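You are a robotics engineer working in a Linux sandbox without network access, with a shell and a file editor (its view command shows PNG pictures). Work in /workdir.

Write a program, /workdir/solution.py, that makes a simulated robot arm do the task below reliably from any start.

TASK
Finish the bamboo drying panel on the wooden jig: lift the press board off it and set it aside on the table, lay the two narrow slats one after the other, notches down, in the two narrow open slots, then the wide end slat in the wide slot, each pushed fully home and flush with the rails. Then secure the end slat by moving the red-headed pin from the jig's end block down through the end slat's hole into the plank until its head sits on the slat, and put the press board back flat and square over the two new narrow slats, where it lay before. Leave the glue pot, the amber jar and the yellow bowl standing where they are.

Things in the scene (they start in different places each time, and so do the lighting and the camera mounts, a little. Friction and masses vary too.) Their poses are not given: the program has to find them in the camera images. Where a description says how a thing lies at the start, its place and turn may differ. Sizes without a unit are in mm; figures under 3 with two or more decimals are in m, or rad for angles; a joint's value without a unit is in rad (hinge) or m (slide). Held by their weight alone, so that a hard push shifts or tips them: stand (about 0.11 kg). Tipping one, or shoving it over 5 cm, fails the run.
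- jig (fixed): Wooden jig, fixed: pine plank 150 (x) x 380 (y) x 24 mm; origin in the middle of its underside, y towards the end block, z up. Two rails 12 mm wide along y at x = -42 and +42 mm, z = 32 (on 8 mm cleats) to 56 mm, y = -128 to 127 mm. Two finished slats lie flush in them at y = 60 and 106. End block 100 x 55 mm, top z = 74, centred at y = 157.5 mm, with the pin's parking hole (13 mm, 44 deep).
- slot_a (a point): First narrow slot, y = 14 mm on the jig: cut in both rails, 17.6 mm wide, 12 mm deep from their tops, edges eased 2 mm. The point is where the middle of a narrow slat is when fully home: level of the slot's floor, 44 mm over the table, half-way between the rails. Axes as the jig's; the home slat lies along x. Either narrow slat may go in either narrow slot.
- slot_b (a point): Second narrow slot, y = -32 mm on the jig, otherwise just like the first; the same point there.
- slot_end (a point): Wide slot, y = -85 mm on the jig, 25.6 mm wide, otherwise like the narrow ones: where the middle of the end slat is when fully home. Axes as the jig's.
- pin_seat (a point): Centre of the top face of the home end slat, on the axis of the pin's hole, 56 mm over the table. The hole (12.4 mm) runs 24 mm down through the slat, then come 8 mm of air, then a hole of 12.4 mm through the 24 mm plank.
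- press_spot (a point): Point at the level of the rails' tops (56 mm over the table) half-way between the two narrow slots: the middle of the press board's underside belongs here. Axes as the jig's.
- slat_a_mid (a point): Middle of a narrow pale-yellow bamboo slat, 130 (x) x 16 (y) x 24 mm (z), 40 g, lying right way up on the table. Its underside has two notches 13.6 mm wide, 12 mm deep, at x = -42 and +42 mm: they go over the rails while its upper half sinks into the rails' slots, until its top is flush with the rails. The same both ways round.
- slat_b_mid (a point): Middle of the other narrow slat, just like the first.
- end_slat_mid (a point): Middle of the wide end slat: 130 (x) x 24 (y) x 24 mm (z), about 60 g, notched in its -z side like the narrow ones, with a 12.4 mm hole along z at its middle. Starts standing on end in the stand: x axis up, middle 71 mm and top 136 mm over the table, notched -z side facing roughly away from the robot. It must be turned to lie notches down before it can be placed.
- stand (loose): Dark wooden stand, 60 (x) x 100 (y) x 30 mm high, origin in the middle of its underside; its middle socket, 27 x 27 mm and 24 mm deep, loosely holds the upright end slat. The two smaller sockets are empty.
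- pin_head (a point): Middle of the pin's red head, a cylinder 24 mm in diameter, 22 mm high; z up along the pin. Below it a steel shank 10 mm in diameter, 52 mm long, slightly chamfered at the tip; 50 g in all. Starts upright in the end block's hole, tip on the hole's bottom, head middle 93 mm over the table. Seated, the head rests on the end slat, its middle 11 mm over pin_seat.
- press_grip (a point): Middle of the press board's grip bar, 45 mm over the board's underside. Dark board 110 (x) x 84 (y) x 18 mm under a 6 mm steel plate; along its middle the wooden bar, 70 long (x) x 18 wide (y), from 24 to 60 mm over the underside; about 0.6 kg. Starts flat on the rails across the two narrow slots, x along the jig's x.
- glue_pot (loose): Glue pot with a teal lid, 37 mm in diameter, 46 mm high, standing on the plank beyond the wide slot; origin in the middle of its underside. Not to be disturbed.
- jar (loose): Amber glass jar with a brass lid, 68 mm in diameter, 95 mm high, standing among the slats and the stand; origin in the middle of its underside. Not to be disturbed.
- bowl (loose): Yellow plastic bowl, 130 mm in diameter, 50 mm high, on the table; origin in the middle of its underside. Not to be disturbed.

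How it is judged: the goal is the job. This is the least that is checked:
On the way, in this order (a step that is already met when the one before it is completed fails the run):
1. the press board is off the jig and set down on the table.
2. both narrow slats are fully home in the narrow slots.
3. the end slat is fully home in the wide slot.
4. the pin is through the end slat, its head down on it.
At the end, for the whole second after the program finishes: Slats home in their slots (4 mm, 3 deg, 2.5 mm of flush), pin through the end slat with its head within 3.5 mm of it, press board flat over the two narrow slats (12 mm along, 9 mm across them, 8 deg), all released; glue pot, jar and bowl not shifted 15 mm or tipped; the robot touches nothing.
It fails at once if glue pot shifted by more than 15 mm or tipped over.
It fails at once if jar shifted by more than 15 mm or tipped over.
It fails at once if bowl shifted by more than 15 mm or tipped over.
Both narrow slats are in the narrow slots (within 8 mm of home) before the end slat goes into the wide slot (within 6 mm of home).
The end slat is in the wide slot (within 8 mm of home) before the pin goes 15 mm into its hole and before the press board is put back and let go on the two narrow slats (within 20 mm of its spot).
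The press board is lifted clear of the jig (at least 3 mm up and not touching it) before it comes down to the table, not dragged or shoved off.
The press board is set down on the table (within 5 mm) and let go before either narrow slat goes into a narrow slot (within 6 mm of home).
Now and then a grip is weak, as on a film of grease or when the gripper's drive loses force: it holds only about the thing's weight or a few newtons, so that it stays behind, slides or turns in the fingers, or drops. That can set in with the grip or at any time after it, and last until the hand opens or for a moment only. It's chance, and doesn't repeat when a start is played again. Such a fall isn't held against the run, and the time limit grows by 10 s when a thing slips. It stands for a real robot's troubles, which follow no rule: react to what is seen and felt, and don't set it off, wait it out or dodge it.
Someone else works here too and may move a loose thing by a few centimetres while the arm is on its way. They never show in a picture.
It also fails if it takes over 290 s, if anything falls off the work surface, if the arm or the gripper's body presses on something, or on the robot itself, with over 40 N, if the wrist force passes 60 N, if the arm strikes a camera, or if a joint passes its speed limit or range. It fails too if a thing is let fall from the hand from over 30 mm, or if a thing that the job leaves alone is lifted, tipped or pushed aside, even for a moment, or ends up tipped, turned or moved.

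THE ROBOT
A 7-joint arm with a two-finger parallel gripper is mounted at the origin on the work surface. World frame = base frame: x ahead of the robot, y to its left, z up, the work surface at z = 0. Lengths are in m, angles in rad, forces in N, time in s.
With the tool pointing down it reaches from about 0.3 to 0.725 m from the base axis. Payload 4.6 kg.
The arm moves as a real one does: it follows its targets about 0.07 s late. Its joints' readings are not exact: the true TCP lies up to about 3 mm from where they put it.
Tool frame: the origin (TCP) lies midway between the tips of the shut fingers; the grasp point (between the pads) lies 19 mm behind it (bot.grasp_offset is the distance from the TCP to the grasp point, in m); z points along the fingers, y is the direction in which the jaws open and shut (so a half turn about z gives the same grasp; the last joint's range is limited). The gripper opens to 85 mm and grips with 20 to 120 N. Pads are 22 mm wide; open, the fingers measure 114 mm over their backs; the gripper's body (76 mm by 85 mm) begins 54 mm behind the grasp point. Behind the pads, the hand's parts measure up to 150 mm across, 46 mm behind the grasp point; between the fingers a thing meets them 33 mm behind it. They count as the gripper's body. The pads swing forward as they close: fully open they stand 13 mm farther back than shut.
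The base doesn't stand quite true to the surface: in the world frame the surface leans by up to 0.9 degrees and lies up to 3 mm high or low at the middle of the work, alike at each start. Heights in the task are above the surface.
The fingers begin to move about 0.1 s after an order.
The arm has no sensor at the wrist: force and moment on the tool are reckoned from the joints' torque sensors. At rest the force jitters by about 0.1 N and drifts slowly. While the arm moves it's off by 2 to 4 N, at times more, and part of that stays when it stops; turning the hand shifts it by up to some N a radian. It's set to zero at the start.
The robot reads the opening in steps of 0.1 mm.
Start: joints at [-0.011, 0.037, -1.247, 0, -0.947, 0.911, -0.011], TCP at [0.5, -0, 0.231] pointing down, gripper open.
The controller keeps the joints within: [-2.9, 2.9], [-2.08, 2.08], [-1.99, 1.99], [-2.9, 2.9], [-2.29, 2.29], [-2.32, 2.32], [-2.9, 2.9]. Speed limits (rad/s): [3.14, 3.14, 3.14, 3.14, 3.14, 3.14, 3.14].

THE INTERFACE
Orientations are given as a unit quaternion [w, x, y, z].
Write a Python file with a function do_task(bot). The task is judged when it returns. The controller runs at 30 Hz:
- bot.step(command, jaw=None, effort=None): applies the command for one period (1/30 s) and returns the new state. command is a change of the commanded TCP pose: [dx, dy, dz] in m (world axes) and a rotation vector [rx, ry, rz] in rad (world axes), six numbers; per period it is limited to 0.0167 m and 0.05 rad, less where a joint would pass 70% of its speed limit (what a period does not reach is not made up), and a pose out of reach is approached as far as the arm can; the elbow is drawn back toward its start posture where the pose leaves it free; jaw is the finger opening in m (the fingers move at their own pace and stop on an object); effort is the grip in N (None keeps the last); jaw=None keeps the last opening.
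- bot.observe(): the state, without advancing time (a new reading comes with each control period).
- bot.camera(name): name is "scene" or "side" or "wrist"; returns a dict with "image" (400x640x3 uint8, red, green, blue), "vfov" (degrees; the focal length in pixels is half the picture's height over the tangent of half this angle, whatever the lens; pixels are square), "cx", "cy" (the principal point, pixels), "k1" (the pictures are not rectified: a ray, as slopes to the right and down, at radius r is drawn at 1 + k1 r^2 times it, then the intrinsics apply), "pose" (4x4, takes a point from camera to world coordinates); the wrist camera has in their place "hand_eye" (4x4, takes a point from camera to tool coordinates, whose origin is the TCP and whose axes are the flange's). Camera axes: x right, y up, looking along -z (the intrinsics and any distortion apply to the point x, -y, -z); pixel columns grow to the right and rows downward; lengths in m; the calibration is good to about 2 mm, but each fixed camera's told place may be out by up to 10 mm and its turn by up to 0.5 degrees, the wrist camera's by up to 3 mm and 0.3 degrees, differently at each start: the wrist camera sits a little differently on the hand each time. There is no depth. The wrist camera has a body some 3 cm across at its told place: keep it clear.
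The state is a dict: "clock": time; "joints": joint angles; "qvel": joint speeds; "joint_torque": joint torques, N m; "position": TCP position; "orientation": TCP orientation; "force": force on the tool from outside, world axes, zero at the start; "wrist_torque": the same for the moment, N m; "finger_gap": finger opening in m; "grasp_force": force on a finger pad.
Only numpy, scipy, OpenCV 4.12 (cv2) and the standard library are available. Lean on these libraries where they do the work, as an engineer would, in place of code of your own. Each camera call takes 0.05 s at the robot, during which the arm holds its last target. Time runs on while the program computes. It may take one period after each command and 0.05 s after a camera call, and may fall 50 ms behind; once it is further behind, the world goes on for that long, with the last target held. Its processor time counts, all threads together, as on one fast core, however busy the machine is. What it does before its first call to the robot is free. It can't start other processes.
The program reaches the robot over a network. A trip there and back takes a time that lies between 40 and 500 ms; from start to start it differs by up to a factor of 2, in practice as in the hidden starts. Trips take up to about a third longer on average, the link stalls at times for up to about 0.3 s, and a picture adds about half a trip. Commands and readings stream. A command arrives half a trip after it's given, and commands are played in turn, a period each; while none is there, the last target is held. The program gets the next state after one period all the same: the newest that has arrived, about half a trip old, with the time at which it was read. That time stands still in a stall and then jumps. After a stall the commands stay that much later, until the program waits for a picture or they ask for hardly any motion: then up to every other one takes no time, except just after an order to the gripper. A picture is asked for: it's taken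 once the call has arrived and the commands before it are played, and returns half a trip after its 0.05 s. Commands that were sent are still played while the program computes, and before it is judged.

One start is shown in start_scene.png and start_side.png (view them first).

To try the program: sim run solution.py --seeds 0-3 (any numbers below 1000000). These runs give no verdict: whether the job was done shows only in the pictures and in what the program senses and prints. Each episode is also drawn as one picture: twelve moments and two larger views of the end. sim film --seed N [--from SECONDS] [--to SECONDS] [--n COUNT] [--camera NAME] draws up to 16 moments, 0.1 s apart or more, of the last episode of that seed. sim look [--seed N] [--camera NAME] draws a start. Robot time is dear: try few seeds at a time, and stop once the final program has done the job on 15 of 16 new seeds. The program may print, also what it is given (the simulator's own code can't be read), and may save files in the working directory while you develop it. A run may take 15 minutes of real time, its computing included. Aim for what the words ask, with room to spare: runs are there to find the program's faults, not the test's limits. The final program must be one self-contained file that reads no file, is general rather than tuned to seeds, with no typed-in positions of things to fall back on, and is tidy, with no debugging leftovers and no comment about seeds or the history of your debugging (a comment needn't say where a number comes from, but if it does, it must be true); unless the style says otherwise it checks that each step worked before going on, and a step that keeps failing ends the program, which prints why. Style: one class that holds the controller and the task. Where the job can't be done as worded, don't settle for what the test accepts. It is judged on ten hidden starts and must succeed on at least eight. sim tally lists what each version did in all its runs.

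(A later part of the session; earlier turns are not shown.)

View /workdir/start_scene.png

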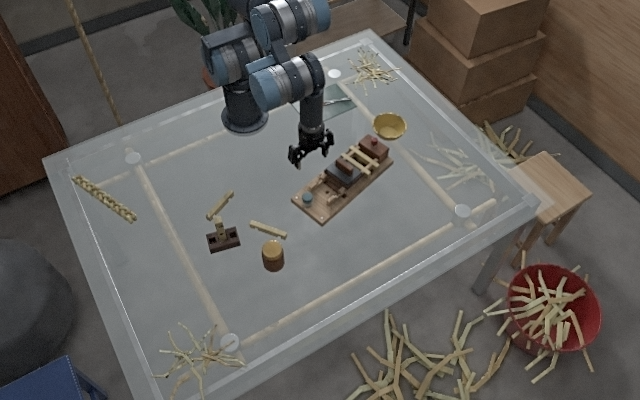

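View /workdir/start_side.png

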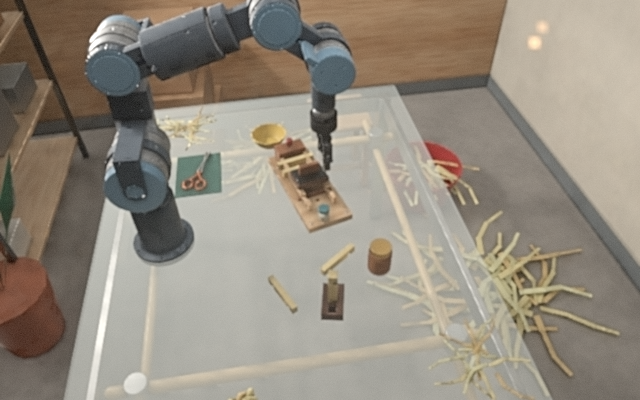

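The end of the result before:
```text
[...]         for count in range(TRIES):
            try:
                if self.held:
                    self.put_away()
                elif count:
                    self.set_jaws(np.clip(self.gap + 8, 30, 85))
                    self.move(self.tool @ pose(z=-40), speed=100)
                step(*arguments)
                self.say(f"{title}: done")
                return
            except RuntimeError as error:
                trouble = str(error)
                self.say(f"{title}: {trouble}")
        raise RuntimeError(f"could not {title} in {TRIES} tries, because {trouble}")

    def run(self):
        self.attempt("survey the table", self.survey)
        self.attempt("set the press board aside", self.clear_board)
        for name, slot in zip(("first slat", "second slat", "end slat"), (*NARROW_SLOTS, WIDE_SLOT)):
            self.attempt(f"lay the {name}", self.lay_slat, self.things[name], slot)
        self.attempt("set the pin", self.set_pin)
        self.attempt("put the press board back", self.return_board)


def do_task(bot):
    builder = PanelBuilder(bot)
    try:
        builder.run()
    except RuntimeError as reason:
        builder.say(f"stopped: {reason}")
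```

```bash
cd /workdir && tail -55 final.txt; sim film --help; sim film --seed 213 --from 0 --to 220 --n 2 --camera scene
```

View /workdir/pics/part_4_205.png

View /workdir/pics/part_5_203.png

```bash
cd /workdir && sed -n 355,680p solution.py
```

```bash
cd /workdir && sed -n 680,960p solution.py
```

```text
     136.4 s  the second slat is seen (0.2, -0.0, -0.2) mm from its place
     136.4 s  lay the second slat: done
     178.2 s  the end slat is seen (0.8, -0.1, 0.1) mm from its place
     178.2 s  lay the end slat: done
     200.9 s  the pin is seen (0.4, 0.7, -2.1) mm from its place
     200.9 s  set the pin: done
     218.4 s  the press board is seen (0.7, -0.1, -2.4) mm from its place
     218.4 s  put the press board back: done
seed 214: ran (150.57 s, 2.64 s of it while the program computed)
  peaks (forces smoothed over 0.04 s; joint_speed as a share of its limit): {'wrist_N': 29.54, 'joint_speed': 0.49}; upsets: ['slat_a was moved 24 mm at 31.4 s']
  printed:
      15.3 s  survey the table: done
      30.2 s  set the press board aside: done
      52.7 s  the first slat is seen (0.3, -0.3, -0.3) mm from its place
      52.7 s  lay the first slat: done
      73.2 s  the second slat is seen (0.5, -0.3, -0.1) mm from its place
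      73.2 s  lay the second slat: done
     114.0 s  the end slat is seen (0.1, -0.0, 1.4) mm from its place
     114.0 s  lay the end slat: done
     133.6 s  the pin is seen (0.2, 0.8, -1.4) mm from its place
     133.6 s  set the pin: done
     149.1 s  the press board is seen (1.4, -0.1, -1.0) mm from its place
     149.1 s  put the press board back: done
seed 215: ran (155.01 s, 2.17 s of it while the program computed)
  peaks (forces smoothed over 0.04 s; joint_speed as a share of its limit): {'wrist_N': 27.33, 'joint_speed': 0.69}; upsets: ['slat_a was moved 25 mm at 31.0 s']
  printed:
      15.5 s  survey the table: done
      29.8 s  set the press board aside: done
      55.7 s  the first slat is seen (0.2, 0.3, -0.2) mm from its place
      55.7 s  lay the first slat: done
      77.9 s  the second slat is seen (0.4, -0.0, 0.1) mm from its place
      77.9 s  lay the second slat: done
     115.4 s  the end slat is seen (0.3, 0.1, 0.4) mm from its place
     115.4 s  lay the end slat: done
     137.1 s  the pin is seen (0.4, 0.8, -1.6) mm from its place
     137.1 s  set the pin: done
     153.5 s  the press board is seen (1.7, -0.6, -1.2) mm from its place
     153.5 s  put the press board back: done
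seed 200 drawn, picture: /workdir/pics/film_55_200.png
seed 201 drawn, picture: /workdir/pics/film_55_201.png
seed 202 drawn, picture: /workdir/pics/film_55_202.png
seed 203 drawn, picture: /workdir/pics/film_55_203.png
seed 204 drawn, picture: /workdir/pics/film_55_204.png
seed 205 drawn, picture: /workdir/pics/film_55_205.png
seed 206 drawn, picture: /workdir/pics/film_55_206.png
seed 207 drawn, picture: /workdir/pics/film_55_207.png
seed 208 drawn, picture: /workdir/pics/film_55_208.png
seed 209 drawn, picture: /workdir/pics/film_55_209.png
seed 210 drawn, picture: /workdir/pics/film_55_210.png
seed 211 drawn, picture: /workdir/pics/film_55_211.png
seed 212 drawn, picture: /workdir/pics/film_55_212.png
seed 213 drawn, picture: /workdir/pics/film_55_213.png
seed 214 drawn, picture: /workdir/pics/film_55_214.png
seed 215 drawn, picture: /workdir/pics/film_55_215.png
16 run
usage: sim film [-h] [--seed SEED] [--from START] [--to STOP] [--n N]
                [--camera CAMERA]

options:
  -h, --help       show this help message and exit
  --seed SEED
  --from START
  --to STOP
  --n N
  --camera CAMERA
picture: /workdir/pics/part_6_213.png
```

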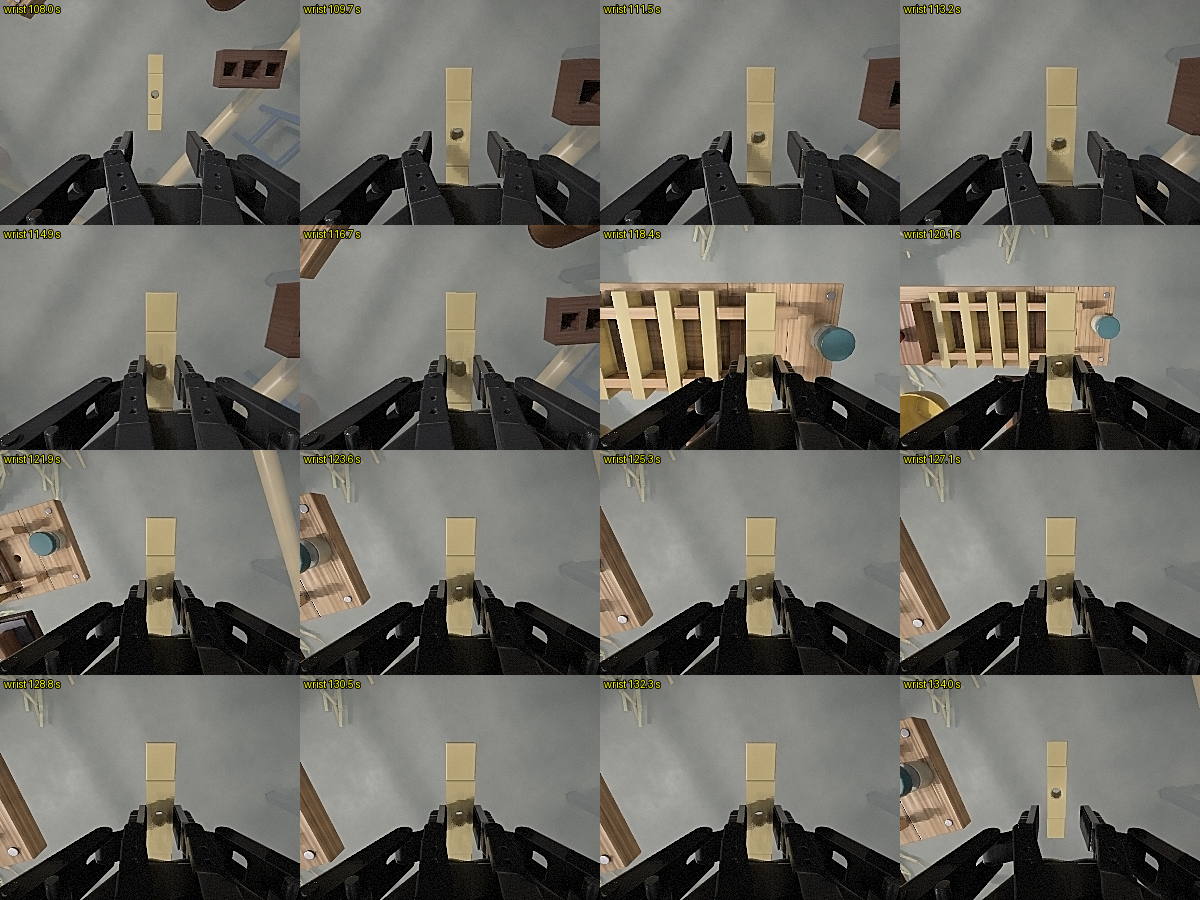

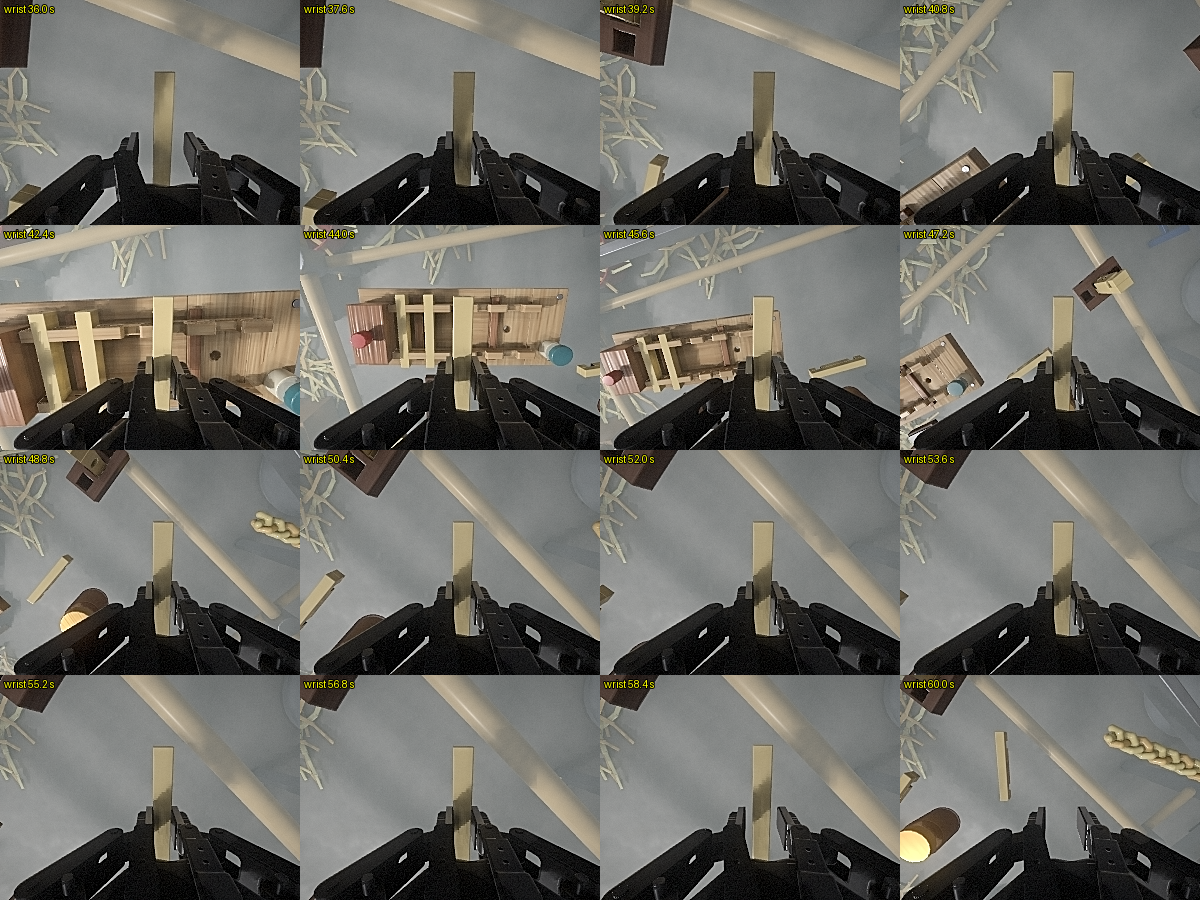

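```text
    def hold(self, periods):
        """Stand still, and return the mean force on the tool."""
        forces = []
        for _ in range(periods):
            self.state = self.bot.step(np.zeros(6))
            forces.append(self.state["force"])
        return np.mean(forces, axis=0)

    def move(self, *goals, speed=250.0):
        """Move through tool poses with rounded corners, turning at no more than 1 rad/s."""
        poses = np.array([self.tool, *goals])
        turns = Rotation.from_matrix(poses[:, :3, :3])
        lengths = np.linalg.norm(np.diff(poses[:, :3, 3], axis=0), axis=1)
        spans = np.maximum(lengths / speed, (turns[1:] * turns[:-1].inv()).magnitude())
        times = np.r_[0, np.cumsum(spans + 1e-3)]
        ramp = 3 if speed < 120 else 6
        ticks = np.clip(np.arange(-2 * ramp, times[-1] * RATE + 2 * ramp + 1) / RATE, 0, times[-1])
        path = np.column_stack([np.interp(ticks, times, c) for c in (*poses[:, :3, 3].T, times)])
        for _ in range(2):
            path = uniform_filter1d(path, ramp, axis=0, mode="nearest")
        path = path[1:][np.diff(path[:, 3]) > 1e-9]
        rotations = Slerp(times, turns)(np.clip(path[:, 3], 0, times[-1])).as_rotvec()
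        for place, rotation in zip(path[:, :3], rotations):
            self.send(pose(*place, *rotation))

    def rise(self, distance, speed=150.0):
        self.move(pose(z=distance) @ self.tool, speed=speed)

    def feel(self, offset, marks=None, limit=8.0):
        """Move by an offset until the force rises by `limit`, and return the distance left.

        The arm is stiff and its readings come late. So where a contact is possible, the
        command runs only a little ahead of the last reading, which bounds the force.
        That is around the distances in `marks`, or else all the way.
        """
        for _ in range(20):
            self.hold(1)
            if self.at_rest and np.abs(self.lag).max() < 1:
                break
        start, length = self.tool, np.linalg.norm(offset)
        direction = np.asarray(offset) / length
        rest, slack = self.hold(3), self.lag @ direction
        lead = CONTACT_FORCE * np.hypot(*start[:2, 3]) / STIFFNESS_TIMES_RADIUS
        zones = [(0, np.inf)] if marks is None else [(mark - 3.5, mark + 4) for mark in marks]
        sent, ahead, last_load, waited = 0.0, 0.0, 0.0, 0
        while (sent < length - 0.01 or ahead > 0.3) and waited < 2 * RATE:
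            reached = sent - ahead
            safe = min((max(near, reached) for near, far in zones if far > reached), default=length)
            stride = np.clip(min(safe + lead, length) - sent, 0, np.clip((safe - sent) / 2, lead / 6, 1.6))
            waited = 0 if stride > 0.02 else waited + 1
            sent += stride
            self.send(pose(*sent * direction) @ start)
            ahead = self.lag @ direction - slack
            force = self.state["force"] - rest
            load = max(-force @ direction, 0.6 * np.linalg.norm(force))
            if min(load, last_load) > limit or load > 2 * limit:
                self.send(pose(*(sent - ahead - 0.4) * direction) @ start)
                break
            last_load = load
        return length - sent + ahead

    def set_jaws(self, opening, effort=None, wait=True):
        """Open or close the fingers, and wait until they have arrived or met something."""
        start, readings = self.gap, []
        self.state = self.bot.step(np.zeros(6), jaw=opening / 1000, effort=effort)
        while wait and len(readings) < 2 * RATE and abs(self.gap - opening) > 1:
            self.hold(1)
            readings.append((self.state["clock"], self.gap))
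            lately = [gap for clock, gap in readings if clock > self.state["clock"] - 0.15]
            steady = len(set(readings[-len(lately):])) > 2 and np.ptp(lately) < 0.25
            if steady and abs(self.gap - start) > 1:
                break

    def look(self):
        """Let the arm come to rest and take a wrist picture.

        The command is set to the reading, since the controller drops what it cannot reach in time.
        """
        for _ in range(4):
            self.hold(5)
            picture = self.bot.camera("wrist")
            self.state = self.bot.observe()
            if self.at_rest:
                break
        self.command = self.base_pose(self.state)
        return self.make_view(picture, self.state)

    def look_from(self, goal):
        """Take the empty hand over everything to a viewpoint, and look."""
        start = self.tool
        radius = np.hypot(*goal[:2, 3])
        goal = pose(*goal[:2, 3] * (np.clip(radius, 310, 710) / radius - 1)) @ goal
        height = max(TRAVEL_HEIGHT, min(start[2, 3], goal[2, 3]))
        start, end = (at_height(t, max(height, t[2, 3])) for t in (start, goal))
        self.move(start, between(start, end, 0.5), end, goal, speed=330)
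        return self.look()

    # ------------------------------------------------------------ vision

    def make_view(self, picture, state):
        """A wrist picture with the pose it was taken from and the part the hand leaves free."""
        if self.hand_eye is None:
            self.hand_eye = picture["hand_eye"] @ pose(rx=np.pi)
            self.hand_eye[:3, 3] *= 1000
        image = picture["image"].astype(np.float32)
        height = image.shape[0]
        hsv = cv2.cvtColor(cv2.GaussianBlur(image / 255, (0, 0), 1), cv2.COLOR_RGB2HSV)
        hsv[..., 0] = (hsv[..., 0] + 60) % 360 - 60
        view = SimpleNamespace(
            focal=height / 2 / np.tan(picture["vfov"] * DEG / 2), k1=picture["k1"],
            centre=np.array([picture["cx"], picture["cy"]]) - 0.5, hsv=hsv, masks={},
            tones=cv2.cvtColor(cv2.GaussianBlur(image, (0, 0), 0.6), cv2.COLOR_RGB2YCrCb),
            reading=self.base_pose(state), free=np.zeros(image.shape[:2], np.uint8))
        view.free[3:int(0.82 * height), 3:-3] = 1
        for solid in finger_boxes(1000 * state["finger_gap"]):
            view.free &= 1 - self.silhouette(view, [corners(solid)], self.tool_of(view))
        view.free = cv2.erode(view.free, np.ones((3, 3), np.uint8))
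        return view

    def tool_of(self, view):
        return self.level @ view.reading

    def camera_of(self, view):
        return self.tool_of(view) @ self.hand_eye

    @staticmethod
    def project(view, points):
        """Pixels of points given in the camera frame (x right, y down, z ahead)."""
        slopes = np.clip(points[..., :2] / np.maximum(points[..., 2:], 1), -3, 3)
        stretch = 1 + view.k1 * (slopes ** 2).sum(axis=-1, keepdims=True)
        return view.centre + view.focal * slopes * stretch

    @staticmethod
    def sample(image, pixels):
        return cv2.remap(image, np.float32(pixels), None, cv2.INTER_LINEAR)

    @staticmethod
    def mask(view, colour):
        if colour not in view.masks:
            view.masks[colour] = np.float32(cv2.inRange(view.hsv, *COLOURS[colour]) > 0)
        return view.masks[colour]

    def silhouette(self, view, hulls, where):
        image = np.zeros_like(view.free)
        for hull in hulls:
            pixels = self.project(view, apply(inv(self.camera_of(view)) @ where, hull))
            cv2.fillConvexPoly(image, cv2.convexHull(np.int32(16 * pixels)), 1, shift=4)
        return image

    def overlap(self, views, shape, where):
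        """Share of a thing's silhouette that shows its colour, less the share just around it."""
        inside, around = [], []
        for view in views:
            drawn, mask = self.silhouette(view, shape.hulls, where), self.mask(view, shape.colour)
            ring = cv2.dilate(drawn, np.ones((13, 13), np.uint8)) - drawn
            inside.append(mask[drawn & view.free > 0])
            around.append(mask[ring & view.free > 0])
        inside, around = np.concatenate(inside), np.concatenate(around)
        return inside.sum() / max(len(inside), 100) - around.sum() / max(len(around), 100)

    def top_view(self, views, colour, points):
        """Share of the views in which each point of a grid shows the colour."""
        shown, seen = 0.0, 0.0
        for view in views:
            pixels = self.project(view, apply(inv(self.camera_of(view)), points))
            free = self.sample(view.free, pixels)
            shown = shown + free * self.sample(self.mask(view, colour), pixels)
            seen = seen + free
        return np.float32(shown / np.maximum(seen, 1))

    def match(self, views, look, centre, reach, yaws, cell, allowed):
        """Best place and turn of a top view on a grid around a point, and its score."""
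        rim = int(max(np.hypot(*np.resize(p.size, 2) + p.border) + p.y for p in look) / cell) + 1
        span = np.int32(np.resize(reach, 2) / cell) + rim
        grid = centre + cell * np.moveaxis(np.mgrid[-span[0]:span[0] + 1, -span[1]:span[1] + 1], 0, 2)
        maps = [self.top_view(views, p.colour, np.dstack([grid, np.full(grid.shape[:2], p.z)]))
                for p in look]
        places = grid[rim:-rim, rim:-rim]
        barred = 0 if allowed is None else 10 * ~allowed(places.reshape(-1, 2)).reshape(places.shape[:2])
        window = cell * np.moveaxis(np.mgrid[-rim:rim + 1, -rim:rim + 1], 0, 2)
        best = (-np.inf, None)
        for yaw in yaws:
            local, score = window @ pose(rz=yaw)[:2, :2], -barred
            for part, seen in zip(look, maps):
                offset = np.abs(local - [0, part.y])
                if len(part.size) == 1:
                    outside = np.linalg.norm(offset, axis=2) - part.size
                else:
                    outside = (offset - part.size).max(axis=2)
                inner = np.clip(0.5 - outside / cell, 0, 1)
                ring = np.clip(0.5 - (outside - part.border) / cell, 0, 1) - inner
                kernel = np.float32(inner / inner.sum() - ring / max(ring.sum(), 1))
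                score = score + part.weight * cv2.matchTemplate(seen, kernel, cv2.TM_CCORR)
            index = np.unravel_index(score.argmax(), score.shape)
            if score[index] > best[0]:
                best = (score[index], pose(*places[index], rz=yaw))
        return best[1], best[0]

    def locate(self, views, look, centre, reach, yaws=(0,), allowed=None):
        """Coarse, then fine search for a thing: its pose on the table and a score up to about 1."""
        found, _ = self.match(views, look, centre, reach, yaws, 4.0, allowed)
        finer = heading(found) + np.linspace(-4, 4, 7) * DEG if len(yaws) > 1 else yaws
        return self.match(views, look, found[:2, 3], 8, finer, 2.0, None)

    @staticmethod
    def hidden(points, eye, boxes):
        """Whether a box lies between each point and the eye."""
        rays = eye - points
        rays[rays == 0] = 1e-9
        cuts = (boxes[:, :, None] + np.array([0.15, -0.15])[:, None, None] - points) / rays
        near, far = cuts.min(axis=1).max(axis=2), cuts.max(axis=1).min(axis=2)
        return ((near < far) & (far > 0) & (near < 1)).any(axis=0)

    def find_edges(self, view, shape, where, radius, others):
        """Search the picture across each visible edge point of a model, `radius` pixels each way."""
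        camera = self.camera_of(view)
        to_camera = inv(camera) @ where
        eye = inv(to_camera)[:3, 3]
        facing = np.einsum("nfk,nk->nf", shape.normals, eye - shape.points) > 0
        keep = np.flatnonzero(np.where(shape.widths[:, 0] > 0, facing.any(1), facing.sum(1) == 1))
        pixels = self.project(view, apply(to_camera, shape.points[keep]))
        keep = keep[self.sample(view.free, np.r_[pixels, [[0, 0]]][None])[0, :-1] > 0]
        for other, place in [(shape, where), *others]:
            points = apply(inv(place) @ where, shape.points[keep])
            keep = keep[~self.hidden(points, apply(inv(place), camera[:3, 3]), other.boxes)]

        points = shape.points[keep]
        pixels = self.project(view, apply(to_camera, points))
        along = self.project(view, apply(to_camera, points + shape.tangents[keep])) - pixels
        length = np.linalg.norm(along, axis=1)
        along /= np.maximum(length, 1e-6)[:, None]
        across = along @ [[0, 1], [-1, 0]]
        far_sides = points[:, None] - shape.normals[keep, ::-1] * shape.widths[keep, :, None]
        widths = self.project(view, apply(to_camera, far_sides)) - pixels[:, None]
        widths = np.abs(np.einsum("nfk,nk->nf", widths, across)) * facing[keep]
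        usable = (length > 0.25) & ((widths.max(axis=1) > 4) | (shape.widths[keep, 0] == 0))
        if not usable.any():
            return None
        points, pixels, along, across, widths = (a[usable] for a in (points, pixels, along, across, widths))

        steps = np.arange(-radius - 1, radius + 1.1, 0.5)
        lines = pixels[:, None] + steps[:, None] * across[:, None]
        tones = sum(self.sample(view.tones, lines + t * along[:, None]) for t in (-1.2, 0, 1.2)) / 3
        change = (tones[:, 2:] - tones[:, :-2]) * [1, 2.5, 2.5]
        slope = np.linalg.norm(change, axis=2)
        left, middle, right, steps = slope[:, :-2], slope[:, 1:-1], slope[:, 2:], steps[2:-2]
        merit = (middle >= left) * (middle > right) * (middle > 4) * np.sqrt(middle)
        best = (merit * np.exp(-0.7 * (steps / radius) ** 2)).argmax(axis=1)
        pick = np.arange(len(best)), best
        found = merit[pick] > 0
        bend = np.minimum(left[pick] - 2 * middle[pick] + right[pick], -1e-6)
        shift = steps[best] + 0.25 * (left[pick] - right[pick]) / bend
        # Light bleeds over an edge, so that it shows a little into its darker side.
        shift += 0.2 * np.clip(change[:, 1:-1, 0][pick] / 60, -1, 1)
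        # A face seen nearly edge-on puts a second edge right beside the one looked for.
        sliver = np.where(widths.min(axis=1) < 4, widths.min(axis=1), 0)
        noise = np.sqrt(0.3 ** 2 + (0.4 * sliver) ** 2 + (4 / np.maximum(middle[pick], 1)) ** 2)
        return SimpleNamespace(
            view=view, visible=len(points), points=points[found], across=across[found],
            pixels=(pixels + shift[:, None] * across)[found], noise=noise[found], shift=shift[found])

    def fit(self, views, shape, guess, spread, radii=(8, 5, 3, 2), others=(), calibrate=False):
        """Pose that puts a model's edges on those in the views, and the share that agree.

        With `calibrate`, the wrist camera's place on the hand is fitted along with it.
        """
        mount = self.hand_eye
        scale = np.r_[spread, MOUNT] if calibrate else spread
        values = np.zeros(len(scale))

        def unpack(x):
            x = x * scale
            return guess @ pose(*x[:6]), mount @ pose(*x[6:])

        def residuals(x, edges, tolerance):
            where, hand_eye = unpack(x)
            errors = []
            for e in edges:
                to_camera = inv(self.tool_of(e.view) @ hand_eye) @ where
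                miss = self.project(e.view, apply(to_camera, e.points)) - e.pixels
                miss = (miss * e.across).sum(axis=1)
                # Neighbouring points share their errors, so each counts for a third.
                errors.append(miss / (3 * e.noise) / np.sqrt(1 + (miss / tolerance) ** 2))
            return np.concatenate(errors + [x])

        def measure(radius):
            found = (self.find_edges(v, shape, unpack(values)[0], radius, others) for v in views)
            return [e for e in found if e is not None]

        for radius in radii:
            values = least_squares(residuals, values, args=(measure(radius), radius / 2.5),
                                   method="lm", xtol=1e-3, ftol=1e-3).x
            self.hand_eye = unpack(values)[1]
        edges = measure(2)
        agree = sum((np.abs(e.shift) < 1).sum() for e in edges)
        return unpack(values)[0], agree / max(sum(e.visible for e in edges), 30)

    # ------------------------------------------------------------ finding things

    @property
    def jig(self):
        return self.things["jig"].pose

    def add(self, name, shape, where):
        self.things[name] = SimpleNamespace(name=name, shape=shape, pose=where, lost=False)
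        return self.things[name]

    def others(self, thing):
        return [(t.shape, t.pose) for t in self.things.values() if t is not thing]

    def obstacles(self, thing=None):
        """Points on everything but the thing."""
        return np.concatenate([apply(where, shape.cloud) for shape, where in self.others(thing)])

    def vacant(self, thing, distance):
        """Test for places in the work area that keep a distance from everything but the thing."""
        tree = cKDTree(self.obstacles(thing)[:, :2])
        return lambda places: ((tree.query(places, distance_upper_bound=distance)[0] > distance)
                               & (np.hypot(*places.T) < 890))

    @staticmethod
    def lowest(thing):
        return apply(thing.pose, thing.shape.points)[:, 2].min()

    @staticmethod
    def on_end(thing):
```

```text
    def on_end(thing):
        return is_slat(thing.shape) and abs(thing.pose[2, 0]) > 0.9

    def on_table(self, thing):
        return self.lowest(thing) < 6 and np.abs(thing.pose[2, :3]).max() > np.cos(4 * DEG)

    def measure(self, views, thing, spread, radii=(8, 5, 3, 2)):
        """Refine a thing's pose, and tell whether it is really there."""
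        found, agreement = self.fit(views, thing.shape, thing.pose, spread, radii, self.others(thing))
        coloured = self.overlap(views, thing.shape, found) if thing.shape.effort else 1
        there = agreement > 0.35 and coloured > 0.25 and agreement + coloured > 1.1
        if there:
            thing.pose = found
        return there

    def follow(self, view, thing):
        """Find a thing again that someone may have shifted on the table."""
        where, score = self.locate([view], thing.shape.look, thing.pose[:2, 3], 80, HALF_TURN,
                                   self.vacant(thing, 12) if thing.shape is not STAND else None)
        if score < 0.45:
            return False
        before = footing(thing.pose)
        where = where @ FLIPS[int(where[:3, 0] @ before[:3, 0] < 0)]
        thing.pose = where @ inv(before) @ thing.pose
        return self.measure([view], thing, LYING)

    def find(self, thing):
        """Measure a thing from above where it was last, or else search for it."""
        stand = self.things["stand"]
        if thing.lost:
            there = False
        elif self.on_end(thing):
            in_stand = np.linalg.norm((thing.pose - stand.pose)[:2, 3]) < 30
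            base = stand.pose if in_stand else pose(*thing.pose[:2, 3], rz=bearing(thing.pose))
            view = self.look_from(facing_out(base) @ pose(-70, 0, 215) @ DOWN)
            if in_stand and self.follow(view, stand):
                thing.pose = facing_out(stand.pose) @ IN_STAND
            there = self.measure([view], thing, STANDING)
        else:
            view = self.look_from(facing_out(footing(thing.pose)) @ pose(-20, 0, TRAVEL_HEIGHT) @ DOWN)
            if thing.shape is not PIN and self.on_table(thing):
                there = self.follow(view, thing)
            else:
                there = self.measure([view], thing, *self.steady(thing))
        if not there:
            self.search(thing)

    def steady(self, thing):
        """Spread and search radii for a thing that rests about as it is believed to."""
        if thing.shape is PIN:
            return np.array([2, 2, 0.7, 1 * DEG, 1 * DEG, 0.1 * DEG]), (5, 3, 2)
        return STANDING if self.on_end(thing) else LYING, (12, 8, 5, 3, 2)

    def shank_contrast(self, view, poses):
        """For each pose of the pin, how clearly a grey stripe shows where its shank would be."""
        camera = self.camera_of(view)
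        points = poses[:, None, :3, 3] - np.arange(16, 62, 4)[:, None] * poses[:, None, :3, 2]
        aside = np.cross(poses[:, :3, 2], camera[:3, 3] - poses[:, :3, 3])[:, None]
        aside = 8 * aside / np.linalg.norm(aside, axis=2, keepdims=True)
        left, middle, right = (self.project(view, apply(inv(camera), points + a)) for a in (-aside, 0, aside))
        contrast = np.minimum(*(np.linalg.norm((self.sample(view.tones, side) - self.sample(view.tones, middle))
                                               * [1, 2.5, 2.5], axis=2) for side in (left, right)))
        grey = self.sample(self.mask(view, "grey") * view.free, middle)
        return (np.minimum(contrast, 25) * (0.3 + grey)).mean(axis=1)

    def guesses(self, views, thing, centre, reach):
        """Poses in which a thing may have come to rest, on the table or on top of something."""
        def best(look, yaws, lifts):
            found = []
            for lift in lifts:
                raised = [SimpleNamespace(**{**vars(p), "z": p.z + lift}) for p in look]
                where, score = self.locate(views, raised, centre, reach, yaws)
                found.append((score, pose(z=lift) @ where))
            return max(found, key=lambda f: f[0])

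        shape = thing.shape
        if shape is PIN:
            head = pose(z=14) @ best(shape.look, (0,), range(0, 91, 15))[1]
            leaning = [head @ pose(rz=turn * DEG) @ pose(ry=lean * DEG)
                       for lean in range(15, 126, 10) for turn in range(0, 360, 8)]
            likely = np.argsort(-sum(self.shank_contrast(view, np.array(leaning)) for view in views))
            in_hole = any(np.linalg.norm((self.jig @ hole - head)[:2, 3]) < 8
                          for hole in (PIN_PARKED, PIN_SEATED))
            return [head] * in_hole + [leaning[i] for i in likely[:6]]
        score, where = best(shape.look, HALF_TURN, (-2, 12, 26, 40, 56))
        if shape is BOARD:
            return [where @ pose(rx=a * DEG, ry=b * DEG) for a, b in product((0, -18, 18), repeat=2)]
        end_score, end = best(SLAT_ON_END, HALF_TURN[::2], (0,))
        if end_score > score:
            return [end @ pose(rz=turn * DEG) @ ON_END for turn in range(0, 360, 45)]
        return [where @ pose(z=12, ry=slope * DEG) @ roll for slope in (0, -12, 12, -24, 24) for roll in ROLLS]

    def best_pose(self, views, thing, guesses):
        """Fit a thing from many guesses: the best pose, and a score of up to 2."""
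        shape = thing.shape

        def rate(guess, radii, spread=LOOSE):
            found, agreement = self.fit(views, shape, guess, spread, radii, self.others(thing))
            sunk = max(0, -apply(found, shape.points)[:, 2].min() - 5)
            return agreement + self.overlap(views, shape, found) - sunk / 20, found

        rough = sorted((rate(guess, (10, 5)) for guess in guesses), key=lambda r: -r[0])
        score, found = max((rate(guess, (6, 4, 3, 2)) for _, guess in rough[:4]), key=lambda r: r[0])
        rolls = ROLLS if is_slat(shape) else ROLLS[:1]
        if shape is PIN and found[2, 2] > np.cos(12 * DEG):
            finals = [rate(pose(*found[:3, 3]), (5, 3, 2), FIXED * [2, 2, 3, 5, 5, 1])]
        elif shape is not PIN and found[2, 3] < resting(shape, np.eye(4))[2, 3] + 7:
            finals = [rate(footing(found) @ resting(shape, roll), (6, 4, 3, 2), LYING) for roll in rolls]
        else:
            finals = [rate(found @ roll, (5, 3, 2)) for roll in rolls]
        return max(finals, key=lambda r: r[0])

    def search(self, thing):
        """Find a thing in any pose, from three sides: near its last place, then farther out."""
        self.say(f"searching for the {thing.name}")
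        thing.lost, centre, colour = True, thing.pose[:2, 3], thing.shape.colour
        for height, reach in ((190, 130), (330, 300), (190, 60)):
            above = pose(*centre, height, rz=np.arctan2(centre[1], centre[0]))
            views = [self.look_from(above @ pose(x, y) @ DOWN) for x, y in ((-20, -100), (-130, 0), (-20, 100))]
            # Other things of its colour count as neither for nor against it.
            for view, (other, where) in product(views, self.others(thing)):
                if other.colour == colour:
                    self.mask(view, colour)[self.silhouette(view, other.hulls, where) > 0] = 0.3
            score, found = self.best_pose(views, thing, self.guesses(views, thing, centre, reach))
            if height > 300:
                centre = found[:2, 3]
            elif score > 1:
                thing.pose, thing.lost = found, False
                return
        raise RuntimeError(f"the {thing.name} is not to be seen")

    def check_held(self, view):
        """Refine the held thing's pose in the hand. It must not have slid or turned."""
        shape, tool = self.held.shape, self.tool_of(view)
        if shape is PIN:
            return self.check_pin(view)
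        found, agreement = self.fit([view], shape, tool @ self.in_hand, HELD, (6, 3, 2))
        in_hand, coloured = inv(tool) @ found, self.overlap([view], shape, found)
        gain = max(self.overlap([view], shape, tool @ slip @ in_hand) for slip in SLIDES + SWINGS) - coloured
        loose, loose_agreement = self.fit([view], shape, found, SLIPPING)
        stray = np.abs(difference(found, loose) / SLIPPING)[[0, 2, 4]].max()
        # Held aslant, a slat shows its end: that loses its colour in shade, but its edges tell all.
        end_fits = is_slat(shape) and abs(in_hand[2, 0]) > 0.4 and agreement > 0.75
        self.require((agreement > 0.6 or coloured > 0.5)
                     and (end_fits or gain < 0.03 + 0.3 * max(0.9 - coloured, 0))
                     and (stray < 1 or loose_agreement < agreement + 0.05),
                     f"the {self.held.name} has slipped in the fingers")
        self.in_hand, self.held.pose = in_hand, found

    def check_pin(self, view):
        """Refine the pin's pose in the hand. It is still of use if it has only sunk a little."""
        def rate(guess, spread):
            found, agreement = self.fit([view], PIN, guess, spread, (4, 2))
            return agreement + self.overlap([view], PIN, found), found

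        tool = self.tool_of(view)
        expected = tool @ self.in_hand
        score, found = rate(expected, HELD)
        if score < 1.2 or np.linalg.norm((found - expected)[:3, 3]) > 1.5:
            _, found = max((rate(pose(z=-sunk) @ expected, HELD / 100) for sunk in np.arange(0, 17, 1.5)),
                           key=lambda r: r[0])
            score, found = rate(found, HELD)
        self.require(score > 1.2, "the pin has slipped in the fingers")
        self.in_hand, self.held.pose = inv(tool) @ found, found

    # ------------------------------------------------------------ keeping clear

    @staticmethod
    def stretch(tool):
        """Distance from the shoulder to the wrist, which tells how folded the arm must be."""
        return np.linalg.norm(apply(tool, WRIST) - SHOULDER)

    def reachable(self, tool):
        """Whether a tool pose leaves the elbow and the last joint inside their ranges."""
        upright, turn = -tool[2, 2], abs(wrap(heading(tool) - bearing(tool)))
        if upright > np.cos(15 * DEG):
            return turn < 140 * DEG and 300 < self.stretch(tool) < 800
        return upright > np.cos(57 * DEG) and turn < 95 * DEG and 295 < self.stretch(tool) < 770

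    def clearance(self, tool, points, opening, load=None):
        """Distance from the hand, and from the boxes of its load, to the nearest of the points."""
        local = apply(inv(tool), points)
        local = local[np.hypot(local[:, 0], local[:, 1]) < 170]
        room = box_distance(local, np.r_[finger_boxes(opening), HAND_BODY]).min(initial=50)
        if load is not None:
            room = box_distance(apply(inv(self.in_hand), local), load).min(initial=room)
        return room

    @staticmethod
    def width(shape, grip):
        return np.ptp(apply(inv(grip), np.concatenate(shape.hulls))[:, 1])

    def choose_grip(self, shape, where, grips, points):
        """The first of the grips with ample room, or else the roomiest, and the opening for it."""
        best, best_room = None, 2
        for spare, grip in product((26, 14), grips):
            tool = where @ grip
            if not self.reachable(tool) or abs(tool[2, 1]) > 0.45:
                continue
            if apply(tool, corners(finger_boxes(0)[0]))[:, 2].min() < 1.5:
                continue
            opening = self.width(shape, grip) + spare
            room = min(self.clearance(tool @ pose(z=-back), points, opening) for back in (0, 25, 50))
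            if min(room, 10) > best_room + 0.5:
                best, best_room = (grip, opening), room
            if best_room > 9.5:
                break
        return best

    def free_spot(self, rest, near, next_grips=None):
        """Tool pose that leaves the held thing resting as `rest` on free table near a point."""
        thing, points = self.held, self.obstacles(self.held)
        spots = np.mgrid[300:690:20, -420:421:20].reshape(2, -1).T
        spots = spots[(np.abs(np.hypot(*spots.T) - 520) < 180) & self.vacant(thing, 65)(spots)]
        costs = np.linalg.norm(spots - near, axis=1)
        if thing.shape is BOARD:
            for name in ("first slat", "second slat", "stand"):
                distance = np.linalg.norm(spots - self.things[name].pose[:2, 3], axis=1)
                costs += 3 * np.maximum(0, 200 - distance)
        unturned = heading(self.tool) - heading(rest @ inv(self.in_hand))
        turns = np.array([0, 30, -30, 60, -60, 90, -90, 130, -130, 180]) * DEG
        tools = [pose(rz=unturned + turn) @ rest @ inv(self.in_hand) for turn in turns]
        costs = costs[:, None] + 2.5 * np.abs(turns) / DEG
        order = np.column_stack(np.unravel_index(np.argsort(costs, axis=None), costs.shape))
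        for margin, (i, j) in product((30, 18, 8), order):
            tool = tools[j].copy()
            tool[:2, 3] += spots[i]
            if (self.reachable(tool) and 330 < self.stretch(tool) < 745
                    and self.clearance(tool, points, self.gap + 25, thing.shape.boxes) > margin
                    and (not next_grips
                         or self.choose_grip(thing.shape, tool @ self.in_hand, next_grips, points))):
                return tool
        raise RuntimeError(f"there is no free place on the table for the {thing.name}")

    def carry(self, goal, load=None):
        """Take the held thing to above a tool pose: low, and around what must not be disturbed."""
        start, points = self.tool, self.obstacles(self.held)
        load = self.held.shape.boxes if load is None else load
        outline = apply(self.in_hand, np.concatenate([corners(b) for b in load] + [[[0, 0, 0]]]))
        sideways = np.cross([0, 0, 1], (goal - start)[:3, 3])
        straight = [(np.sin(np.pi * u), between(start, goal, u)) for u in np.linspace(0, 1, 17)]

        def route(bulge):
            return [pose(*bulge * share * sideways) @ tool for share, tool in straight]

        def cost(bulge):
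            tools = route(bulge)
            swept = np.concatenate([apply(tool, outline) for tool in tools])[:, :2]
            over = sum(max(0, radius - np.linalg.norm(swept - self.things[name].pose[:2, 3], axis=1).min())
                       for name, radius in (("pot", 50), ("jar", 65), ("bowl", 95)) if name in self.things)
            stretches = [self.stretch(at_height(tool, 120)) for tool in tools]
            radii = [np.hypot(*tool[:2, 3]) for tool in tools]
            strain = max(0, max(stretches) - 770, 320 - min(stretches), 320 - min(radii),
                         max(radii) - max(radii[0], radii[-1], 660))
            return over + 0.1 * abs(bulge) * np.linalg.norm(sideways) + 5 * strain

        tools = route(min(np.linspace(-0.45, 0.45, 11), key=cost))
        hang = max(-(tool[2, :3] @ outline.T).min() for tool in tools)
        lowest = max(start[2, 3], goal[2, 3], hang + 10)
        for height in lowest + np.arange(0, 200, 8):
            if all(self.clearance(at_height(t, height), points, self.gap, load) > 11 for t in tools):
                break
        self.move(at_height(start, height), speed=200)
        self.move(*[at_height(tool, height) for tool in tools[1:]], speed=200)

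    # ------------------------------------------------------------ handling things

    def grasp(self, thing, grips, slack=3.5):
        """Close the fingers on a thing that has just been found."""
        choice = self.choose_grip(thing.shape, thing.pose, grips, self.obstacles(thing))
        thing.lost = not choice
        self.require(choice, f"there is no room to grasp the {thing.name}")
        grip, opening = choice
        self.set_jaws(opening, thing.shape.effort, wait=False)
        distance = 12 - apply(inv(grip), np.concatenate(thing.shape.hulls))[:, 2].min()
        standoff = pose(z=-distance)
        above = thing.pose @ grip @ standoff
        over = at_height(above, max(self.tool[2, 3], above[2, 3]))
        self.move(between(self.tool, over, 0.5), over, speed=200)
        if -over[2, 2] < np.cos(15 * DEG):
            self.look()  # leaning the hand can outrun the joints: take up the true pose
```

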